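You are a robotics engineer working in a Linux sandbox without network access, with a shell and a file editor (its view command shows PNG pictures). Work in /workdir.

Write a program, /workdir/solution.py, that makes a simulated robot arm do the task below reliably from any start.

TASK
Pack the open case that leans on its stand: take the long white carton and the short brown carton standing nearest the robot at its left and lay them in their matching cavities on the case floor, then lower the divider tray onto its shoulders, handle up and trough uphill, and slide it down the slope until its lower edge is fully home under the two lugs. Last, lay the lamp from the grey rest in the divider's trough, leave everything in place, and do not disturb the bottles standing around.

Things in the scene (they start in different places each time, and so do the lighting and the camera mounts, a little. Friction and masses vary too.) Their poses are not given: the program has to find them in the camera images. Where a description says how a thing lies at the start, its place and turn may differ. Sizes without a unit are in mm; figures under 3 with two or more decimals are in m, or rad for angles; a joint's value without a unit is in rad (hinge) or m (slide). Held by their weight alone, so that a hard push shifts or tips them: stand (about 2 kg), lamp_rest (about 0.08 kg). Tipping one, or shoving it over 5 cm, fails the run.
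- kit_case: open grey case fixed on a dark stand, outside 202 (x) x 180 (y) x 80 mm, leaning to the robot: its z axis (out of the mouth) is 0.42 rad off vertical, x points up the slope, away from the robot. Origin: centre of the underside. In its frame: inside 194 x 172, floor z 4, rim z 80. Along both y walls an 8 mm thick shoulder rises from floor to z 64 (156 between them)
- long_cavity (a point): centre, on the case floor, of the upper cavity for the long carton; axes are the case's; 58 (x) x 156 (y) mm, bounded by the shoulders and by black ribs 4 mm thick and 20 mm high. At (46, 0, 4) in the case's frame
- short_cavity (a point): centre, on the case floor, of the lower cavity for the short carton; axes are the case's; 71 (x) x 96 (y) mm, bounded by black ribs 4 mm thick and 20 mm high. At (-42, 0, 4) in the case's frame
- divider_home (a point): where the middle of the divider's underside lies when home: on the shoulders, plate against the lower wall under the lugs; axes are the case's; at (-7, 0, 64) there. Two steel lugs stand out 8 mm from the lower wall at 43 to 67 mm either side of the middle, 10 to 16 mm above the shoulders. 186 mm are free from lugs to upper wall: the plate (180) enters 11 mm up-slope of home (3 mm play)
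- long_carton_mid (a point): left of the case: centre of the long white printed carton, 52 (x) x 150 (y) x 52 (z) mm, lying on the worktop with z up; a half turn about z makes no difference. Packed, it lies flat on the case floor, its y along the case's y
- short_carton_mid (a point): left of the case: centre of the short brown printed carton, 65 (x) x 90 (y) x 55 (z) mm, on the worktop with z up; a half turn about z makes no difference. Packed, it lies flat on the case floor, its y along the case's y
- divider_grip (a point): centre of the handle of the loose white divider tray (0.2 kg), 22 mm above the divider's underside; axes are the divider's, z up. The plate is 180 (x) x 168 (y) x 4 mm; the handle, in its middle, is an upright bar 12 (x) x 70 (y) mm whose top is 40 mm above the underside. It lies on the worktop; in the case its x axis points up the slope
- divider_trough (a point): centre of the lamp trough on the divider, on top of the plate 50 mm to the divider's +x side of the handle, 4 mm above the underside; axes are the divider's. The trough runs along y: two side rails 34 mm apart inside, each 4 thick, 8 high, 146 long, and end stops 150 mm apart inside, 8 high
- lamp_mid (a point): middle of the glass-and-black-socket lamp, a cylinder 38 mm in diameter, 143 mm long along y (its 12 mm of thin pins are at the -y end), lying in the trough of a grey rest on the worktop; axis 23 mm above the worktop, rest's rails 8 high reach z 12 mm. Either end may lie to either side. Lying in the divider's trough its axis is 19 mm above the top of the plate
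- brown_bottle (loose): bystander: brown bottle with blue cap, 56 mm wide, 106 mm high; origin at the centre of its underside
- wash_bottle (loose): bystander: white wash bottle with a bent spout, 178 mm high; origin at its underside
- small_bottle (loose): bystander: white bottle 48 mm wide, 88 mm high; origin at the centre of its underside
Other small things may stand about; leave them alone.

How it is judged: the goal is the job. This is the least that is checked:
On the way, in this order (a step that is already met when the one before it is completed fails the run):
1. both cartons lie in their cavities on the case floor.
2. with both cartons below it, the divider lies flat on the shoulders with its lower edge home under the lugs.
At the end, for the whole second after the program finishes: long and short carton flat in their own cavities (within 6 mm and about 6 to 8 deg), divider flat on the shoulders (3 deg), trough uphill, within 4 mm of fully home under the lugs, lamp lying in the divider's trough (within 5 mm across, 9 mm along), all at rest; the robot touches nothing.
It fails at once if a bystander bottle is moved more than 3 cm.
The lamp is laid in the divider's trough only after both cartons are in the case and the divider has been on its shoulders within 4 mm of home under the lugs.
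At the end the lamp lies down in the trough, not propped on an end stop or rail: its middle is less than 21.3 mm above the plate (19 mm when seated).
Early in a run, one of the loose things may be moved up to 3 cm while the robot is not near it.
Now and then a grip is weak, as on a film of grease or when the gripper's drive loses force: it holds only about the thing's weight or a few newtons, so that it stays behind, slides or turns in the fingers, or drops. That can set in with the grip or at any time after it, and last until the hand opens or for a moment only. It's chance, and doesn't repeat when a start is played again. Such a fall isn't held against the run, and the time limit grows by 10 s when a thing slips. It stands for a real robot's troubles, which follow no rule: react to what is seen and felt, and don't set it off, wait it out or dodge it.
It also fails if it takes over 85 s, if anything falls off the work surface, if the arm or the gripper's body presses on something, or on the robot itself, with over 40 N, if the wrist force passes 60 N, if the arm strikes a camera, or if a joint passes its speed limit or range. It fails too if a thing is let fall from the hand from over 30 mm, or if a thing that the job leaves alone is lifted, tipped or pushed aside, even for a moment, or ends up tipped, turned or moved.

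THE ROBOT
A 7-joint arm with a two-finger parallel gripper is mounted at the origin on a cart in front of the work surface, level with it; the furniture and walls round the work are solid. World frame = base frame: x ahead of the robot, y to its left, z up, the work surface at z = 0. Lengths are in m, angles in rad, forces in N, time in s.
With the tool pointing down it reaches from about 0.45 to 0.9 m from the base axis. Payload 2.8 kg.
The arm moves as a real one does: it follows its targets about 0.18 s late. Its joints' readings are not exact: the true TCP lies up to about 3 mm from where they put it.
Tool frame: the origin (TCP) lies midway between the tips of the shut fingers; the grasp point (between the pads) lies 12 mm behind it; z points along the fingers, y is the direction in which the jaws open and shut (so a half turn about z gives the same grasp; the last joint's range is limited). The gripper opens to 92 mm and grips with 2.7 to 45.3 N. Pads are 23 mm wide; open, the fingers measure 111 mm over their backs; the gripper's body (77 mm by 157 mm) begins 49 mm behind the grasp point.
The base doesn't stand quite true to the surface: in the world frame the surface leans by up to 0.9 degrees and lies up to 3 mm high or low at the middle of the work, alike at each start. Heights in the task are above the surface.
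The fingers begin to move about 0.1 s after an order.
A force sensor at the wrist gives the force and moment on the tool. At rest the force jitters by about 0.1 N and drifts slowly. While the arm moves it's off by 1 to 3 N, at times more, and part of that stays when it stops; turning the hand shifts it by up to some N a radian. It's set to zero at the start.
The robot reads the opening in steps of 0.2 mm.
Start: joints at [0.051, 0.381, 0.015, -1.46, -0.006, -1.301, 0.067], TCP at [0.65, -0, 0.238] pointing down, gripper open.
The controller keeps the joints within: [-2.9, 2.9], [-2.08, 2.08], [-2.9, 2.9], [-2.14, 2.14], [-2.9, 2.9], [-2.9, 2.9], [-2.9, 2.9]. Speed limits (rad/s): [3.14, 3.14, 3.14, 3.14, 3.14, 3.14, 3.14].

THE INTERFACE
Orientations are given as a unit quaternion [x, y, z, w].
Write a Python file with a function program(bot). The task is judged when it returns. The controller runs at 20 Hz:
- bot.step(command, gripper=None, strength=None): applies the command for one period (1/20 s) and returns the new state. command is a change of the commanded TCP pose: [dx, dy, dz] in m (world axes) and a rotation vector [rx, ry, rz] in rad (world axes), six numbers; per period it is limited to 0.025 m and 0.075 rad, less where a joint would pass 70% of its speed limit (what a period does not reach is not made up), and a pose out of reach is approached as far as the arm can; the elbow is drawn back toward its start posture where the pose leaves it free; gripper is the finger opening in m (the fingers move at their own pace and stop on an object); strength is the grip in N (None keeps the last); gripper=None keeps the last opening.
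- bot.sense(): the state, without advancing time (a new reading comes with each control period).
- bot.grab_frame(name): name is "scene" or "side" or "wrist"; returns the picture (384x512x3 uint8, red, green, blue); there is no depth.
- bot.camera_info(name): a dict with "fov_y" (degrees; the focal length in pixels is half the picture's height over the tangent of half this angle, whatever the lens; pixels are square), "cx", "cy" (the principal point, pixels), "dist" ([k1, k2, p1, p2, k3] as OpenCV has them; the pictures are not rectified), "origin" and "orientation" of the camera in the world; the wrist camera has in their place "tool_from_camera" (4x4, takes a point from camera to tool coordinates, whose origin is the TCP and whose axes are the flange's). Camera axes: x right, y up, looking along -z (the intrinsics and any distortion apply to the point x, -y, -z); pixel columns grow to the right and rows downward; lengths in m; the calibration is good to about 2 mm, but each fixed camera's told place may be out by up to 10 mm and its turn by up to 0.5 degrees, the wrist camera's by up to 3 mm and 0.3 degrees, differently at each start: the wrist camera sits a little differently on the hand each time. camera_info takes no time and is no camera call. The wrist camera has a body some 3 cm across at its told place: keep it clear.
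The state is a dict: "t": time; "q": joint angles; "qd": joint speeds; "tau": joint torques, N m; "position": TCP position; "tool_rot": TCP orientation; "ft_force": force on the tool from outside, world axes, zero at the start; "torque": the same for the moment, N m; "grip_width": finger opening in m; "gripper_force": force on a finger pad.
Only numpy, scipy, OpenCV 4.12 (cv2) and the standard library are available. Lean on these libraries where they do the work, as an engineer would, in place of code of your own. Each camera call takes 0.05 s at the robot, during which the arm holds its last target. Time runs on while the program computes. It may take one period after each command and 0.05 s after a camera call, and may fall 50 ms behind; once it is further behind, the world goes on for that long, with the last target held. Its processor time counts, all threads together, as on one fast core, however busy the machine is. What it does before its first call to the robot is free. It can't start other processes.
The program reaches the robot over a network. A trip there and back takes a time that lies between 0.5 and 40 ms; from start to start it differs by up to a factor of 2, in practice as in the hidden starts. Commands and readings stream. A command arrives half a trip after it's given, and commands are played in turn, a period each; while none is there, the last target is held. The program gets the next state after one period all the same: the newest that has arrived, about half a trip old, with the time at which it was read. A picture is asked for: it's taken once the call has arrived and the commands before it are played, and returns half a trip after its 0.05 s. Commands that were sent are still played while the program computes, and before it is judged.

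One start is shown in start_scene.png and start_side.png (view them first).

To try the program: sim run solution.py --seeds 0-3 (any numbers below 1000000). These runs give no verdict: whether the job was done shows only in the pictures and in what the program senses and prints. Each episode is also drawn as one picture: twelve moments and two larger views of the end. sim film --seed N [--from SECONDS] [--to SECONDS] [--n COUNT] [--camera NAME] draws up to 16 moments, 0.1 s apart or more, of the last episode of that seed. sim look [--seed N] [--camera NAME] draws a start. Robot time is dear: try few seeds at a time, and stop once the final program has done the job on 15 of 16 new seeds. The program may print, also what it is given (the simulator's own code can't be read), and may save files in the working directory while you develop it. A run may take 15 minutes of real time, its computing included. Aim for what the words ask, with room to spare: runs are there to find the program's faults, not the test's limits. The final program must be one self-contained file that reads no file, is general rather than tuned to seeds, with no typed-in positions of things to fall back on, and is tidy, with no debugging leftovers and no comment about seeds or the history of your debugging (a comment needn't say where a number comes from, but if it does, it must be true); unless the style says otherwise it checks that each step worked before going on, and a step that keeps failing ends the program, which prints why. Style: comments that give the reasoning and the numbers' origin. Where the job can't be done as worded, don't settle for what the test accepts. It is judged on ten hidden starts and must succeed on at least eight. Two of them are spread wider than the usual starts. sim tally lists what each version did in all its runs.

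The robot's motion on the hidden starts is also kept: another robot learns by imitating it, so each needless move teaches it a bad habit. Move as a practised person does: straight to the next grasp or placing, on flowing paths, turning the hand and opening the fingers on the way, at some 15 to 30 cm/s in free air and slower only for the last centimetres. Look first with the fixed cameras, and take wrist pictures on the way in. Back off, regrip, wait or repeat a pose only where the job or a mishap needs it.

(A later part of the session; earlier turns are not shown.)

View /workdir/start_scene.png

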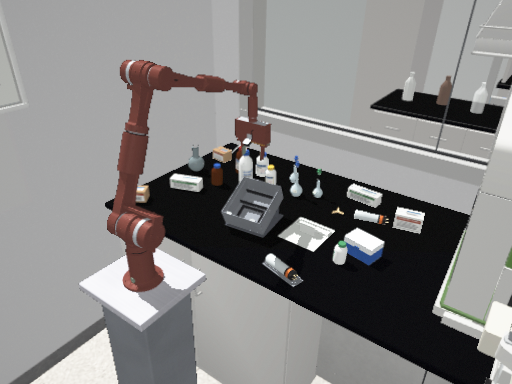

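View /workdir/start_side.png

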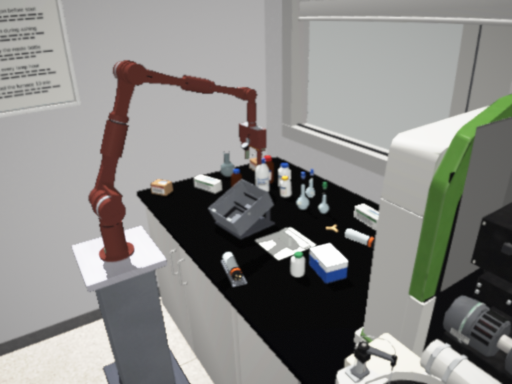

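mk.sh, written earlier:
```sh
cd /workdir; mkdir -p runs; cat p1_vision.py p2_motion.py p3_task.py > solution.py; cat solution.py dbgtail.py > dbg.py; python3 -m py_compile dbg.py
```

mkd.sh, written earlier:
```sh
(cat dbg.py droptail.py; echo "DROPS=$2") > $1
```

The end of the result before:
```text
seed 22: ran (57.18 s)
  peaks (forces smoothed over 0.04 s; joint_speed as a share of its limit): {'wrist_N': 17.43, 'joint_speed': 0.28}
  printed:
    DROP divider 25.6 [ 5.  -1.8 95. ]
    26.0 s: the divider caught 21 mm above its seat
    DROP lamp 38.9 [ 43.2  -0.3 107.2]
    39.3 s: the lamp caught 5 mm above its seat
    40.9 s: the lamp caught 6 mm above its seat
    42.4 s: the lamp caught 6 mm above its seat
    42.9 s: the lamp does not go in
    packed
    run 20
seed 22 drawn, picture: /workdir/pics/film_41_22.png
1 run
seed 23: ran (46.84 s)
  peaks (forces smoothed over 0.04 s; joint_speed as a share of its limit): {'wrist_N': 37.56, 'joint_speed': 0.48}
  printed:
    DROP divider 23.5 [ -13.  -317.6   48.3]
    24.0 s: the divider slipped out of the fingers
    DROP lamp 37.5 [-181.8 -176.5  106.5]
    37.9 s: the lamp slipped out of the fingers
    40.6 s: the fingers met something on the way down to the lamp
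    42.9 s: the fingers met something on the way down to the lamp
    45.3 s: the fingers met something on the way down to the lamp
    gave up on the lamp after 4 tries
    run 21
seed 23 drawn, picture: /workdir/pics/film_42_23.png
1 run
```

```bash
cd /workdir && python3 an.py 20 25 60; cp pics/a.png pics/b.png; python3 an.py 21 34 50; python3 sag2.py 21 39.8 41.2
```

View /workdir/pics/b.png

View /workdir/pics/a.png

```text
18 25.0  | case w [653.9  80.2  57.3] [  3.3 -23.5  -0.2] a0.91 s0.19
19 25.5  | case w [653.5  80.2  57.1] [  3.4 -23.5  -0.2] a0.96 s0.25
20 26.4  | div hand [ 1.3  0.9 36. ] [ 0.   4.7 -0.3] a1.00 s0.71 | case w [654.   80.3  56.7] [  3.4 -23.5  -0.1] a0.96 s0.35
21 30.7  | case w [653.4  80.5  58.2] [  3.3 -23.5  -0.1] a0.95 s0.34 | div incase [-7.   0.  63.7] [0.2 0.  0.5] a1.00 s0.62
22 33.3  | lamp w [ 368.2 -402.3   33.1] [-8.9  0.6 -0.4] a0.97 s1.00
23 33.6  | lamp w [ 369.3 -399.9   34.2] [-8.8  0.6 -0.4] a0.89 s1.00
24 36.1  | lamp hand [-2.7  1.1 -8.7] [ 0.1 -0.1 -0.3] a1.00 s0.21
25 37.9  | case w [655.3  81.5  56.9] [  3.4 -23.6  -0.1] a0.98 s0.46
26 38.3  | case w [654.   80.2  56.5] [  3.3 -23.6  -0. ] a1.00 s0.33
27 39.9  | case w [654.7  80.5  56.2] [  3.4 -23.6  -0. ] a1.00 s0.33
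28 41.4  | case w [655.8  80.6  56.1] [  3.3 -23.6  -0. ] a1.00 s0.33
29 48.4  | lamp w [ 369.6 -398.3   32.8] [-8.8  0.6 -0.5] a0.97 s1.00
30 48.6  | lamp w [ 369.7 -398.3   33.1] [-8.7  0.6 -0.4] a0.95 s1.00
31 49.0  | lamp w [ 369.4 -398.1   32.4] [-8.9  0.6 -0.4] a0.97 s1.00
32 51.5  | lamp hand [ 0.9  0.6 -6.6] [ 0.1 -0.1  0. ] a0.97 s0.26
33 53.2  | case w [657.6  81.6  56.8] [  3.3 -23.6  -0. ] a0.98 s0.46
34 53.6  | case w [656.3  80.4  56.5] [  3.3 -23.6  -0. ] a1.00 s0.34
35 55.7  | case w [656.4  80.8  56.5] [  3.2 -23.5   0. ] a1.00 s0.37 | lamp incase [41.1 -1.7 86.5] [-0.3 -0.   0.1] a0.82 s1.00
4.725 press None [-266.7  268.4   90.9]
10.225 press [-5.5  0.6  4.9] [44.6  1.7 31. ]
14.1083 press None [  9.  209.1 -29.3]
19.05 press [-2.7 -0.8  4. ] [-42.4   1.1  31. ]
23.05 press None [-112.3 -292.8    7.2]
25.975 press [-2.8 -0.4  2.7] [ 3.9 -2.1 85.5]
28.85 press [-3.6 -0.4  6.4] [ 5.4  0.7 63.4]
30.1 press [ 2.5 -0.3  1.6] [-7.7  1.2 66.8]
34.8 press None [-298.2 -463.6   93.5]
39.3417 press [-2.7 -0.3  5.1] [43.3 -0.  92.5]
40.9167 press [-8.6  0.2  9.6] [44.  -0.3 92.8]
42.4417 press [-5.3  0.2  5.8] [44.6 -0.5 93.1]
46.9417 press [0.4 0.5 8.8] [-294.4 -460.6  107.1]
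50.1333 press None [-299.2 -461.3   97.6]
54.825 press [-3.6 -0.2  4.3] [43.1 -0.1 89.5]
25 34.7  | lamp w [ 387.5 -156.5   31.5] [-0.6  0.7 -0.2] a0.95 s0.57
26 35.0  | lamp w [ 387.1 -170.7   34. ] [-0.4  0.6 -0.3] a0.95 s0.91
27 37.8  | lamp hand [-1.3  1.  -6.5] [-0.  -0.1 -0.2] a0.27 s0.35
28 38.5  | case w [627.1 -29.7  62.7] [ -9.5 -23.6  -0.4] a0.89 s0.42 | lamp incase [42.7  2.1 86.9] [ 0. -0. -0.] a0.10 s1.00
29 38.7  | lamp w [ 526.3 -152.5   25.1] [35.1  0.7  0. ] a1.00 s0.54
30 39.7  | lamp w [ 526.7 -152.2   25.6] [35.1  0.7  0.2] a1.00 s0.77
31 40.1  | lamp w [ 526.3 -149.6   29.9] [34.4  0.7  0.1] a1.00 s0.92
32 41.5  | lamp w [ 525.4 -150.8   29.3] [34.5  0.7 -0. ] a0.93 s0.94
33 42.0  | lamp w [ 525.5 -150.8   29.3] [34.5  0.7  0. ] a0.99 s0.94
34 42.3  | lamp w [ 525.7 -150.8   29. ] [34.5  0.7  0.1] a0.98 s0.93
35 43.8  | lamp w [ 525.4 -150.8   28.9] [34.5  0.7 -0. ] a0.95 s0.94
36 44.4  | lamp w [ 525.6 -150.8   29.2] [34.5  0.7  0.1] a0.97 s0.94
37 44.7  | lamp w [ 525.4 -150.7   28.6] [34.5  0.7  0.1] a0.97 s0.94
3.5417 press None [-89.3 246.8  12.3]
8.4083 press [-5.1  0.3  6.4] [46.6  0.8 30.5]
13.1667 press None [-254.7  406.1   87.3]
18.4833 press [-2.9 -0.4  4.3] [-41.7   0.7  30.7]
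22.5417 press None [ -45.  -327.6  -26.7]
27.075 press None [ -42.5 -266.7  -28. ]
31.5833 press [-5.7  0.9  8. ] [ 4.7 -0.  63.3]
32.8333 press [ 3.5 -3.   1.9] [-7.4  0.3 66.6]
36.55 press None [-210.3 -177.8   49.6]
40.65 press [-2.1  0.3  8.5] [ -73.4 -133.9   31.2]
42.9083 press [-7.7  2.  26.7] [ -73.  -136.4   28.5]
45.275 press [-7.   2.2 22.8] [ -73.4 -136.2   27.3]
39.83 [ 527.6 -123.   188.7] gf 0.0 w 61.9 [-2.   0.4 -0.2] None
39.88 [ 528.3 -127.1  179. ] gf 0.0 w 61.9 [-1.1  0.5  0.1] None
39.92 [ 528.8 -131.9  167. ] gf 0.0 w 61.9 [0.3 0.8 0.2] None
39.98 [ 528.2 -137.8  154.6] gf 0.0 w 61.9 [-0.5  0.9 -0.3] None
40.02 [ 527.7 -143.7  143. ] gf 0.0 w 61.9 [-0.9  0.7 -0. ] None
40.15 [ 530.3 -151.8  119.7] gf 0.0 w 61.9 [-1.   1.3 -0.8] None
40.20 [ 530.9 -153.1  113.5] gf 0.0 w 61.9 [-1.1  0.8  0.6] None
40.25 [ 530.7 -153.4  107.3] gf 0.0 w 61.9 [-1.2  0.4  0.3] None
40.30 [ 529.9 -152.9  101. ] gf 0.0 w 61.9 [-1.2 -0.6  0. ] None
40.35 [ 529.  -152.    95.1] gf 0.0 w 61.9 [-0.9  0.4  0.1] None
40.40 [ 528.  -151.    89.8] gf 0.0 w 61.9 [-1.4  0.6 -0.3] None
40.45 [ 527.3 -150.    84.7] gf 0.0 w 61.9 [-0.9  1.2 -0.2] None
40.50 [ 526.6 -149.2   79.5] gf 0.0 w 61.9 [-1.3  0.5  0.5] None
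40.55 [ 526.2 -148.7   74.2] gf 0.0 w 61.9 [-1.   0.4  0.3] None
40.60 [ 526.  -148.5   68.6] gf 0.0 w 61.9 [-1.3  0.4  0. ] None
40.65 [ 525.9 -148.4   63. ] gf 4.9 w 61.9 [-3.1  1.2  8.5] None
40.70 [ 527.1 -148.6   61.7] gf 16.9 w 61.9 [-13.1   6.5  35.7] None
40.75 [ 528.7 -149.1   61.4] gf 15.3 w 61.9 [-10.7   3.6  32.4] None
40.80 [ 529.2 -149.2   61.5] gf 11.6 w 61.9 [-6.1  1.8 25.2] None
40.85 [ 528.8 -148.9   62. ] gf 7.4 w 61.9 [-3.7 -0.4 16. ] None
40.90 [ 528.6 -148.9   62.3] gf 5.3 w 61.9 [-2.9 -0.1 11.2] None
40.95 [ 528.5 -148.9   62.5] gf 4.1 w 61.9 [-2.3 -0.1  8.8] None
41.00 [ 528.3 -148.8   62.7] gf 3.5 w 61.9 [-2.  -0.4  7.8] None
41.05 [ 528.1 -148.7   62.8] gf 3.0 w 61.9 [-1.3 -0.7  6.5] None
41.10 [ 527.9 -148.6   63. ] gf 1.6 w 61.9 [-0.  -0.7  3.6] None
41.15 [ 526.6 -148.2   63.6] gf 0.1 w 61.9 [-0.7  0.4 -0. ] None
```

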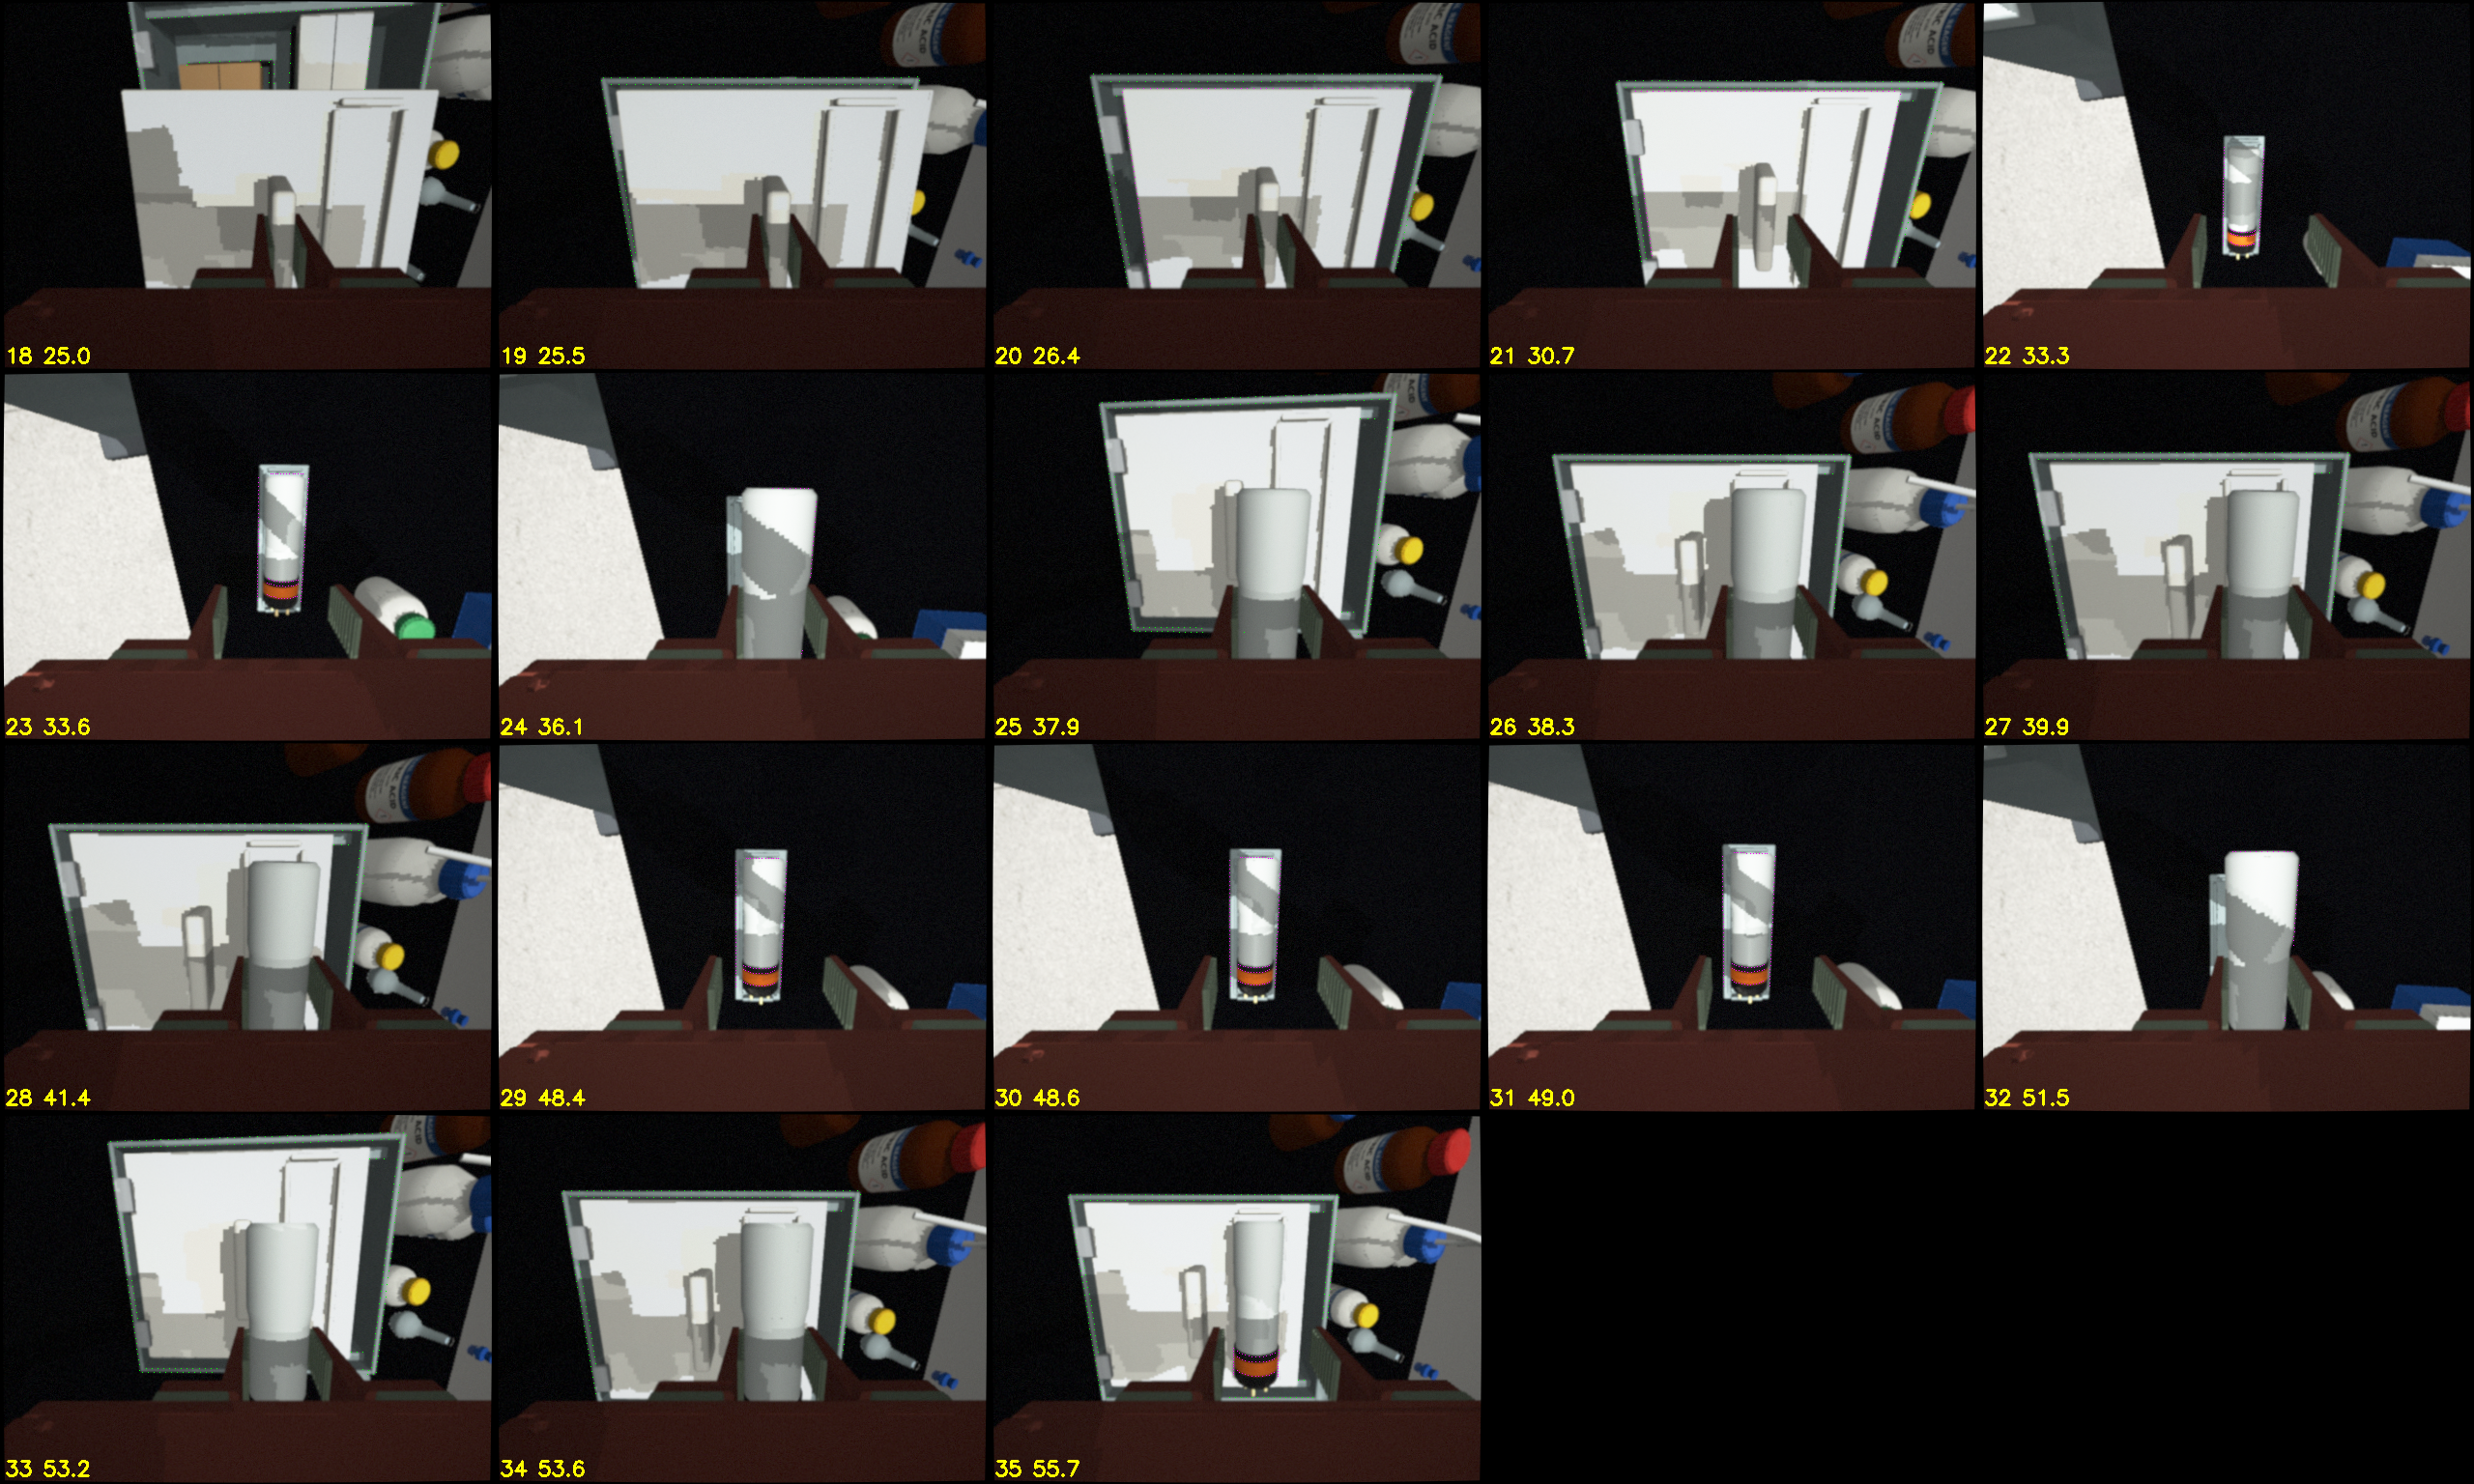

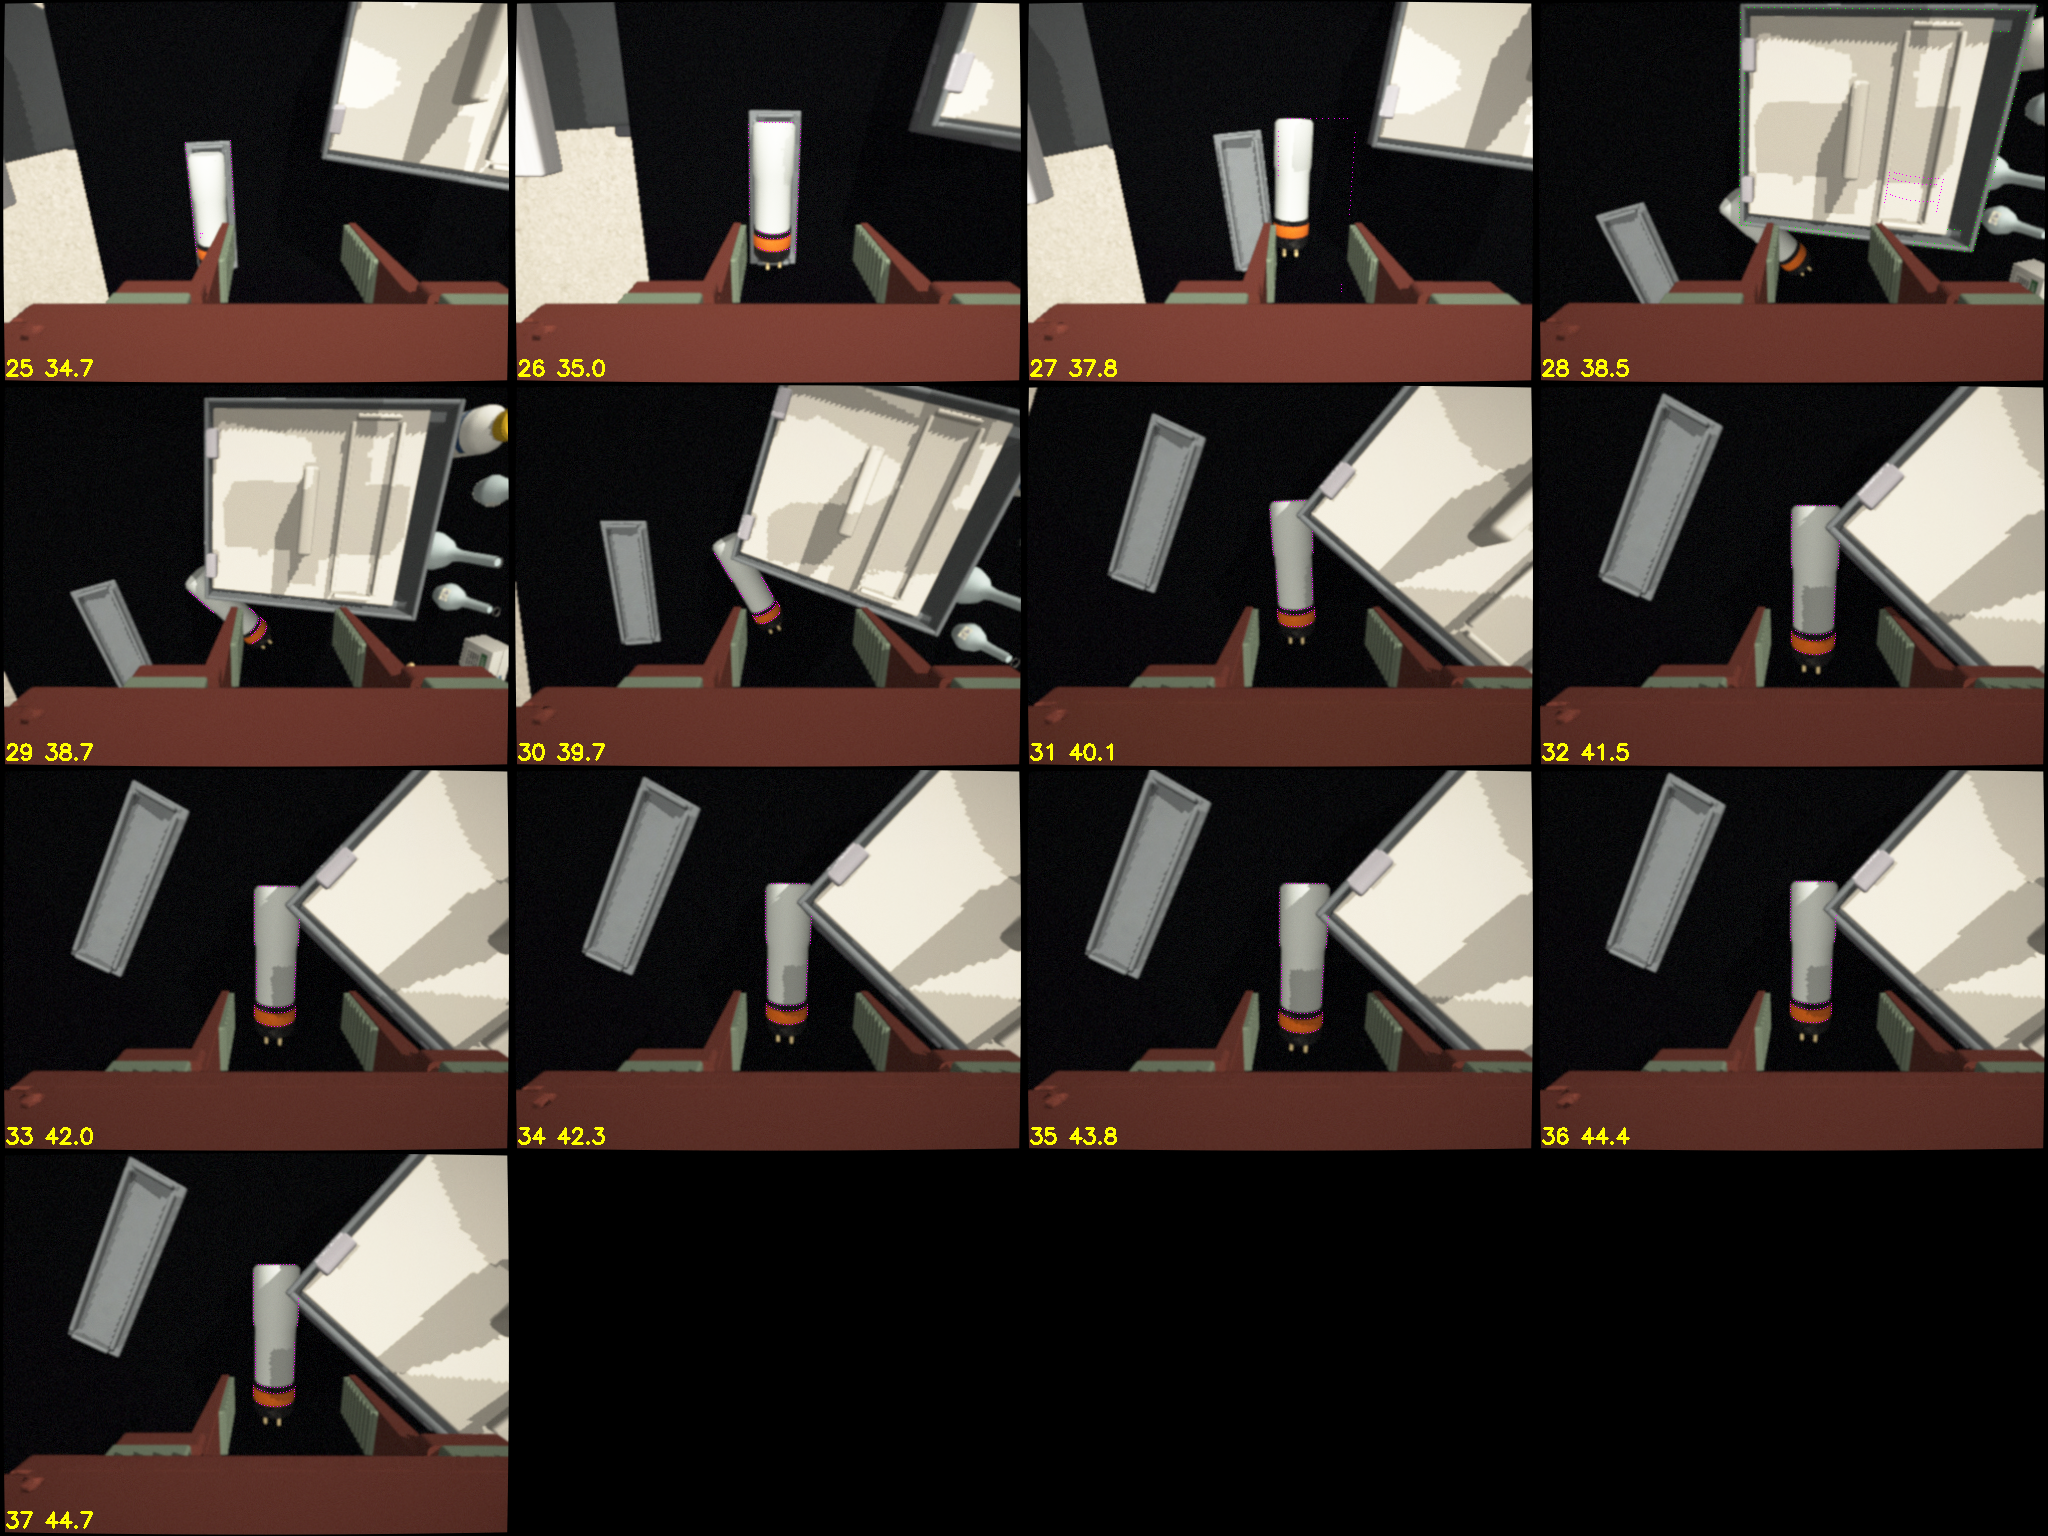

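```bash
cd /workdir && python3 - <<'E'
def sub(f,a,b,n=1):
    s=open(f).read();assert s.count(a)==n,(f,a,s.count(a));open(f,'w').write(s.replace(a,b))
def cut(f,a,b,new):
    s=open(f).read();i=s.index(a);j=s.index(b,i);open(f,'w').write(s[:i]+new+s[j:])
t='p3_task.py'
cut(t,'    def choose_grasp(','    def take_pose','''    def room(self, thing, hand):
        """How far the open hand stays from the case and the bottles on its way down to a grasp."""
        self.arm.pace()
        way_down = np.array([hand @ frame(-Z * back) for back in (0, HOVER / 2, HOVER)])
        return gaps(way_down, hand_points(thing.opening), self.case, self.bottles).min()

    def choose_grasp(self, thing):
        """The hand's pose for the grasp. It is square and central unless that leaves too little
        room beside a bottle or the case, or puts the divider's home out of reach."""
        # Of the two ways round, take the one with the camera to the left, if the last joint allows.
        def awkward(flip):
            hand = to_coords(thing.pose @ flip @ self.grip(thing))
            return abs(hand[5] - np.pi / 2) + 10 * (abs(hand[5] - np.arctan2(hand[1], hand[0])) > 2.85)

        flip = min((np.eye(4), HALF_TURN), key=awkward)
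        if thing is self.divider:
            def shortfall(grip):
                return 100 * max(0, -reach_to_spare(self.case @ HOME @ flip @ grip))
            options = grid([0], span(0.45, 0.075))
        elif thing.astray:
            # The walls leave room only for a hand square to the case, so a rolled carton is
            # taken by its ridges, which lie lower than its faces would.
            roll = self.roll(thing)
            return thing.pose @ frame(R=turn(-Y * roll)) @ frame(-Z * 0.013 * abs(roll)) @ flip @ self.grip(thing)
        else:
            def shortfall(grip):
                return 10 * max(0, 0.015 - self.room(thing, thing.pose @ flip @ grip))
            most = thing.shape.corners[-1, 1] - 0.03  # so that the pads stay well on it
            options = grid(span(most, 0.015), span(0.3 if thing is self.lamp else 0.2, 0.1))
        grip = self.grip(thing)
        if shortfall(grip) > 0:
            shift, lean = min(options, key=lambda o: abs(o[0]) + 0.2 * abs(o[1]) + shortfall(self.grip(thing, *o)))
            grip = self.grip(thing, shift, lean)
        return thing.pose @ flip @ grip

''')
sub(t,'''        arm.go(grasp, 2.2 if thing.astray else 0.95)
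        arm.finish(early=1.9 if thing.astray else 0.6)
''','''        descent = 2.6 if thing.astray or self.room(thing, grasp) < 0.004 else 0.95  # slow, if it may touch
        arm.go(grasp, descent)
        arm.finish(early=descent - 0.35)
''')
sub(t,'return 100 * max(0, -reach_to_spare','return 20 * max(0, -reach_to_spare')
E
sh mk.sh
sh mkd.sh dB.py "{'divider':'z>.09','lamp':'z>.07'}"
cat >> dB.py <<'E'
_hf=Job.hand_for
def hf(self,thing,T):
    h=_hf(self,thing,T)
    return h@thing.in_hand@frame(-Y*.007)@inv(thing.in_hand) if thing is self.lamp else h
Job.hand_for=hf
E
sim run dB.py --seeds 23; python3 an.py 22 34 70
```

View /workdir/pics/a.png

```text
seed 23: stopped at 45.74 s: the force at the wrist passed 60 N (45.74 s)
  peaks (forces smoothed over 0.04 s; joint_speed as a share of its limit): {'wrist_N': 60.57, 'joint_speed': 0.49}
  printed:
    DROP divider 23.4 [ -13.7 -317.5   47.6]
    23.9 s: the divider slipped out of the fingers
    DROP lamp 37.1 [-181.7 -176.2  106.3]
    37.6 s: the lamp slipped out of the fingers
    44.4 s: the lamp is slipping in the fingers
seed 23 drawn, picture: /workdir/pics/film_43_23.png
1 run
Traceback (most recent call last):
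  File "/workdir/an.py", line 4, in <module>
    L=pickle.load(open(f'runs/{sys.argv[1]}.pkl','rb'));o=[];t0,t1=(float(sys.argv[2]),float(sys.argv[3])) if len(sys.argv)>3 else (0,999)
                  ~~~~^^^^^^^^^^^^^^^^^^^^^^^^^^^^^^^^
FileNotFoundError: [Errno 2] No such file or directory: 'runs/22.pkl'
```

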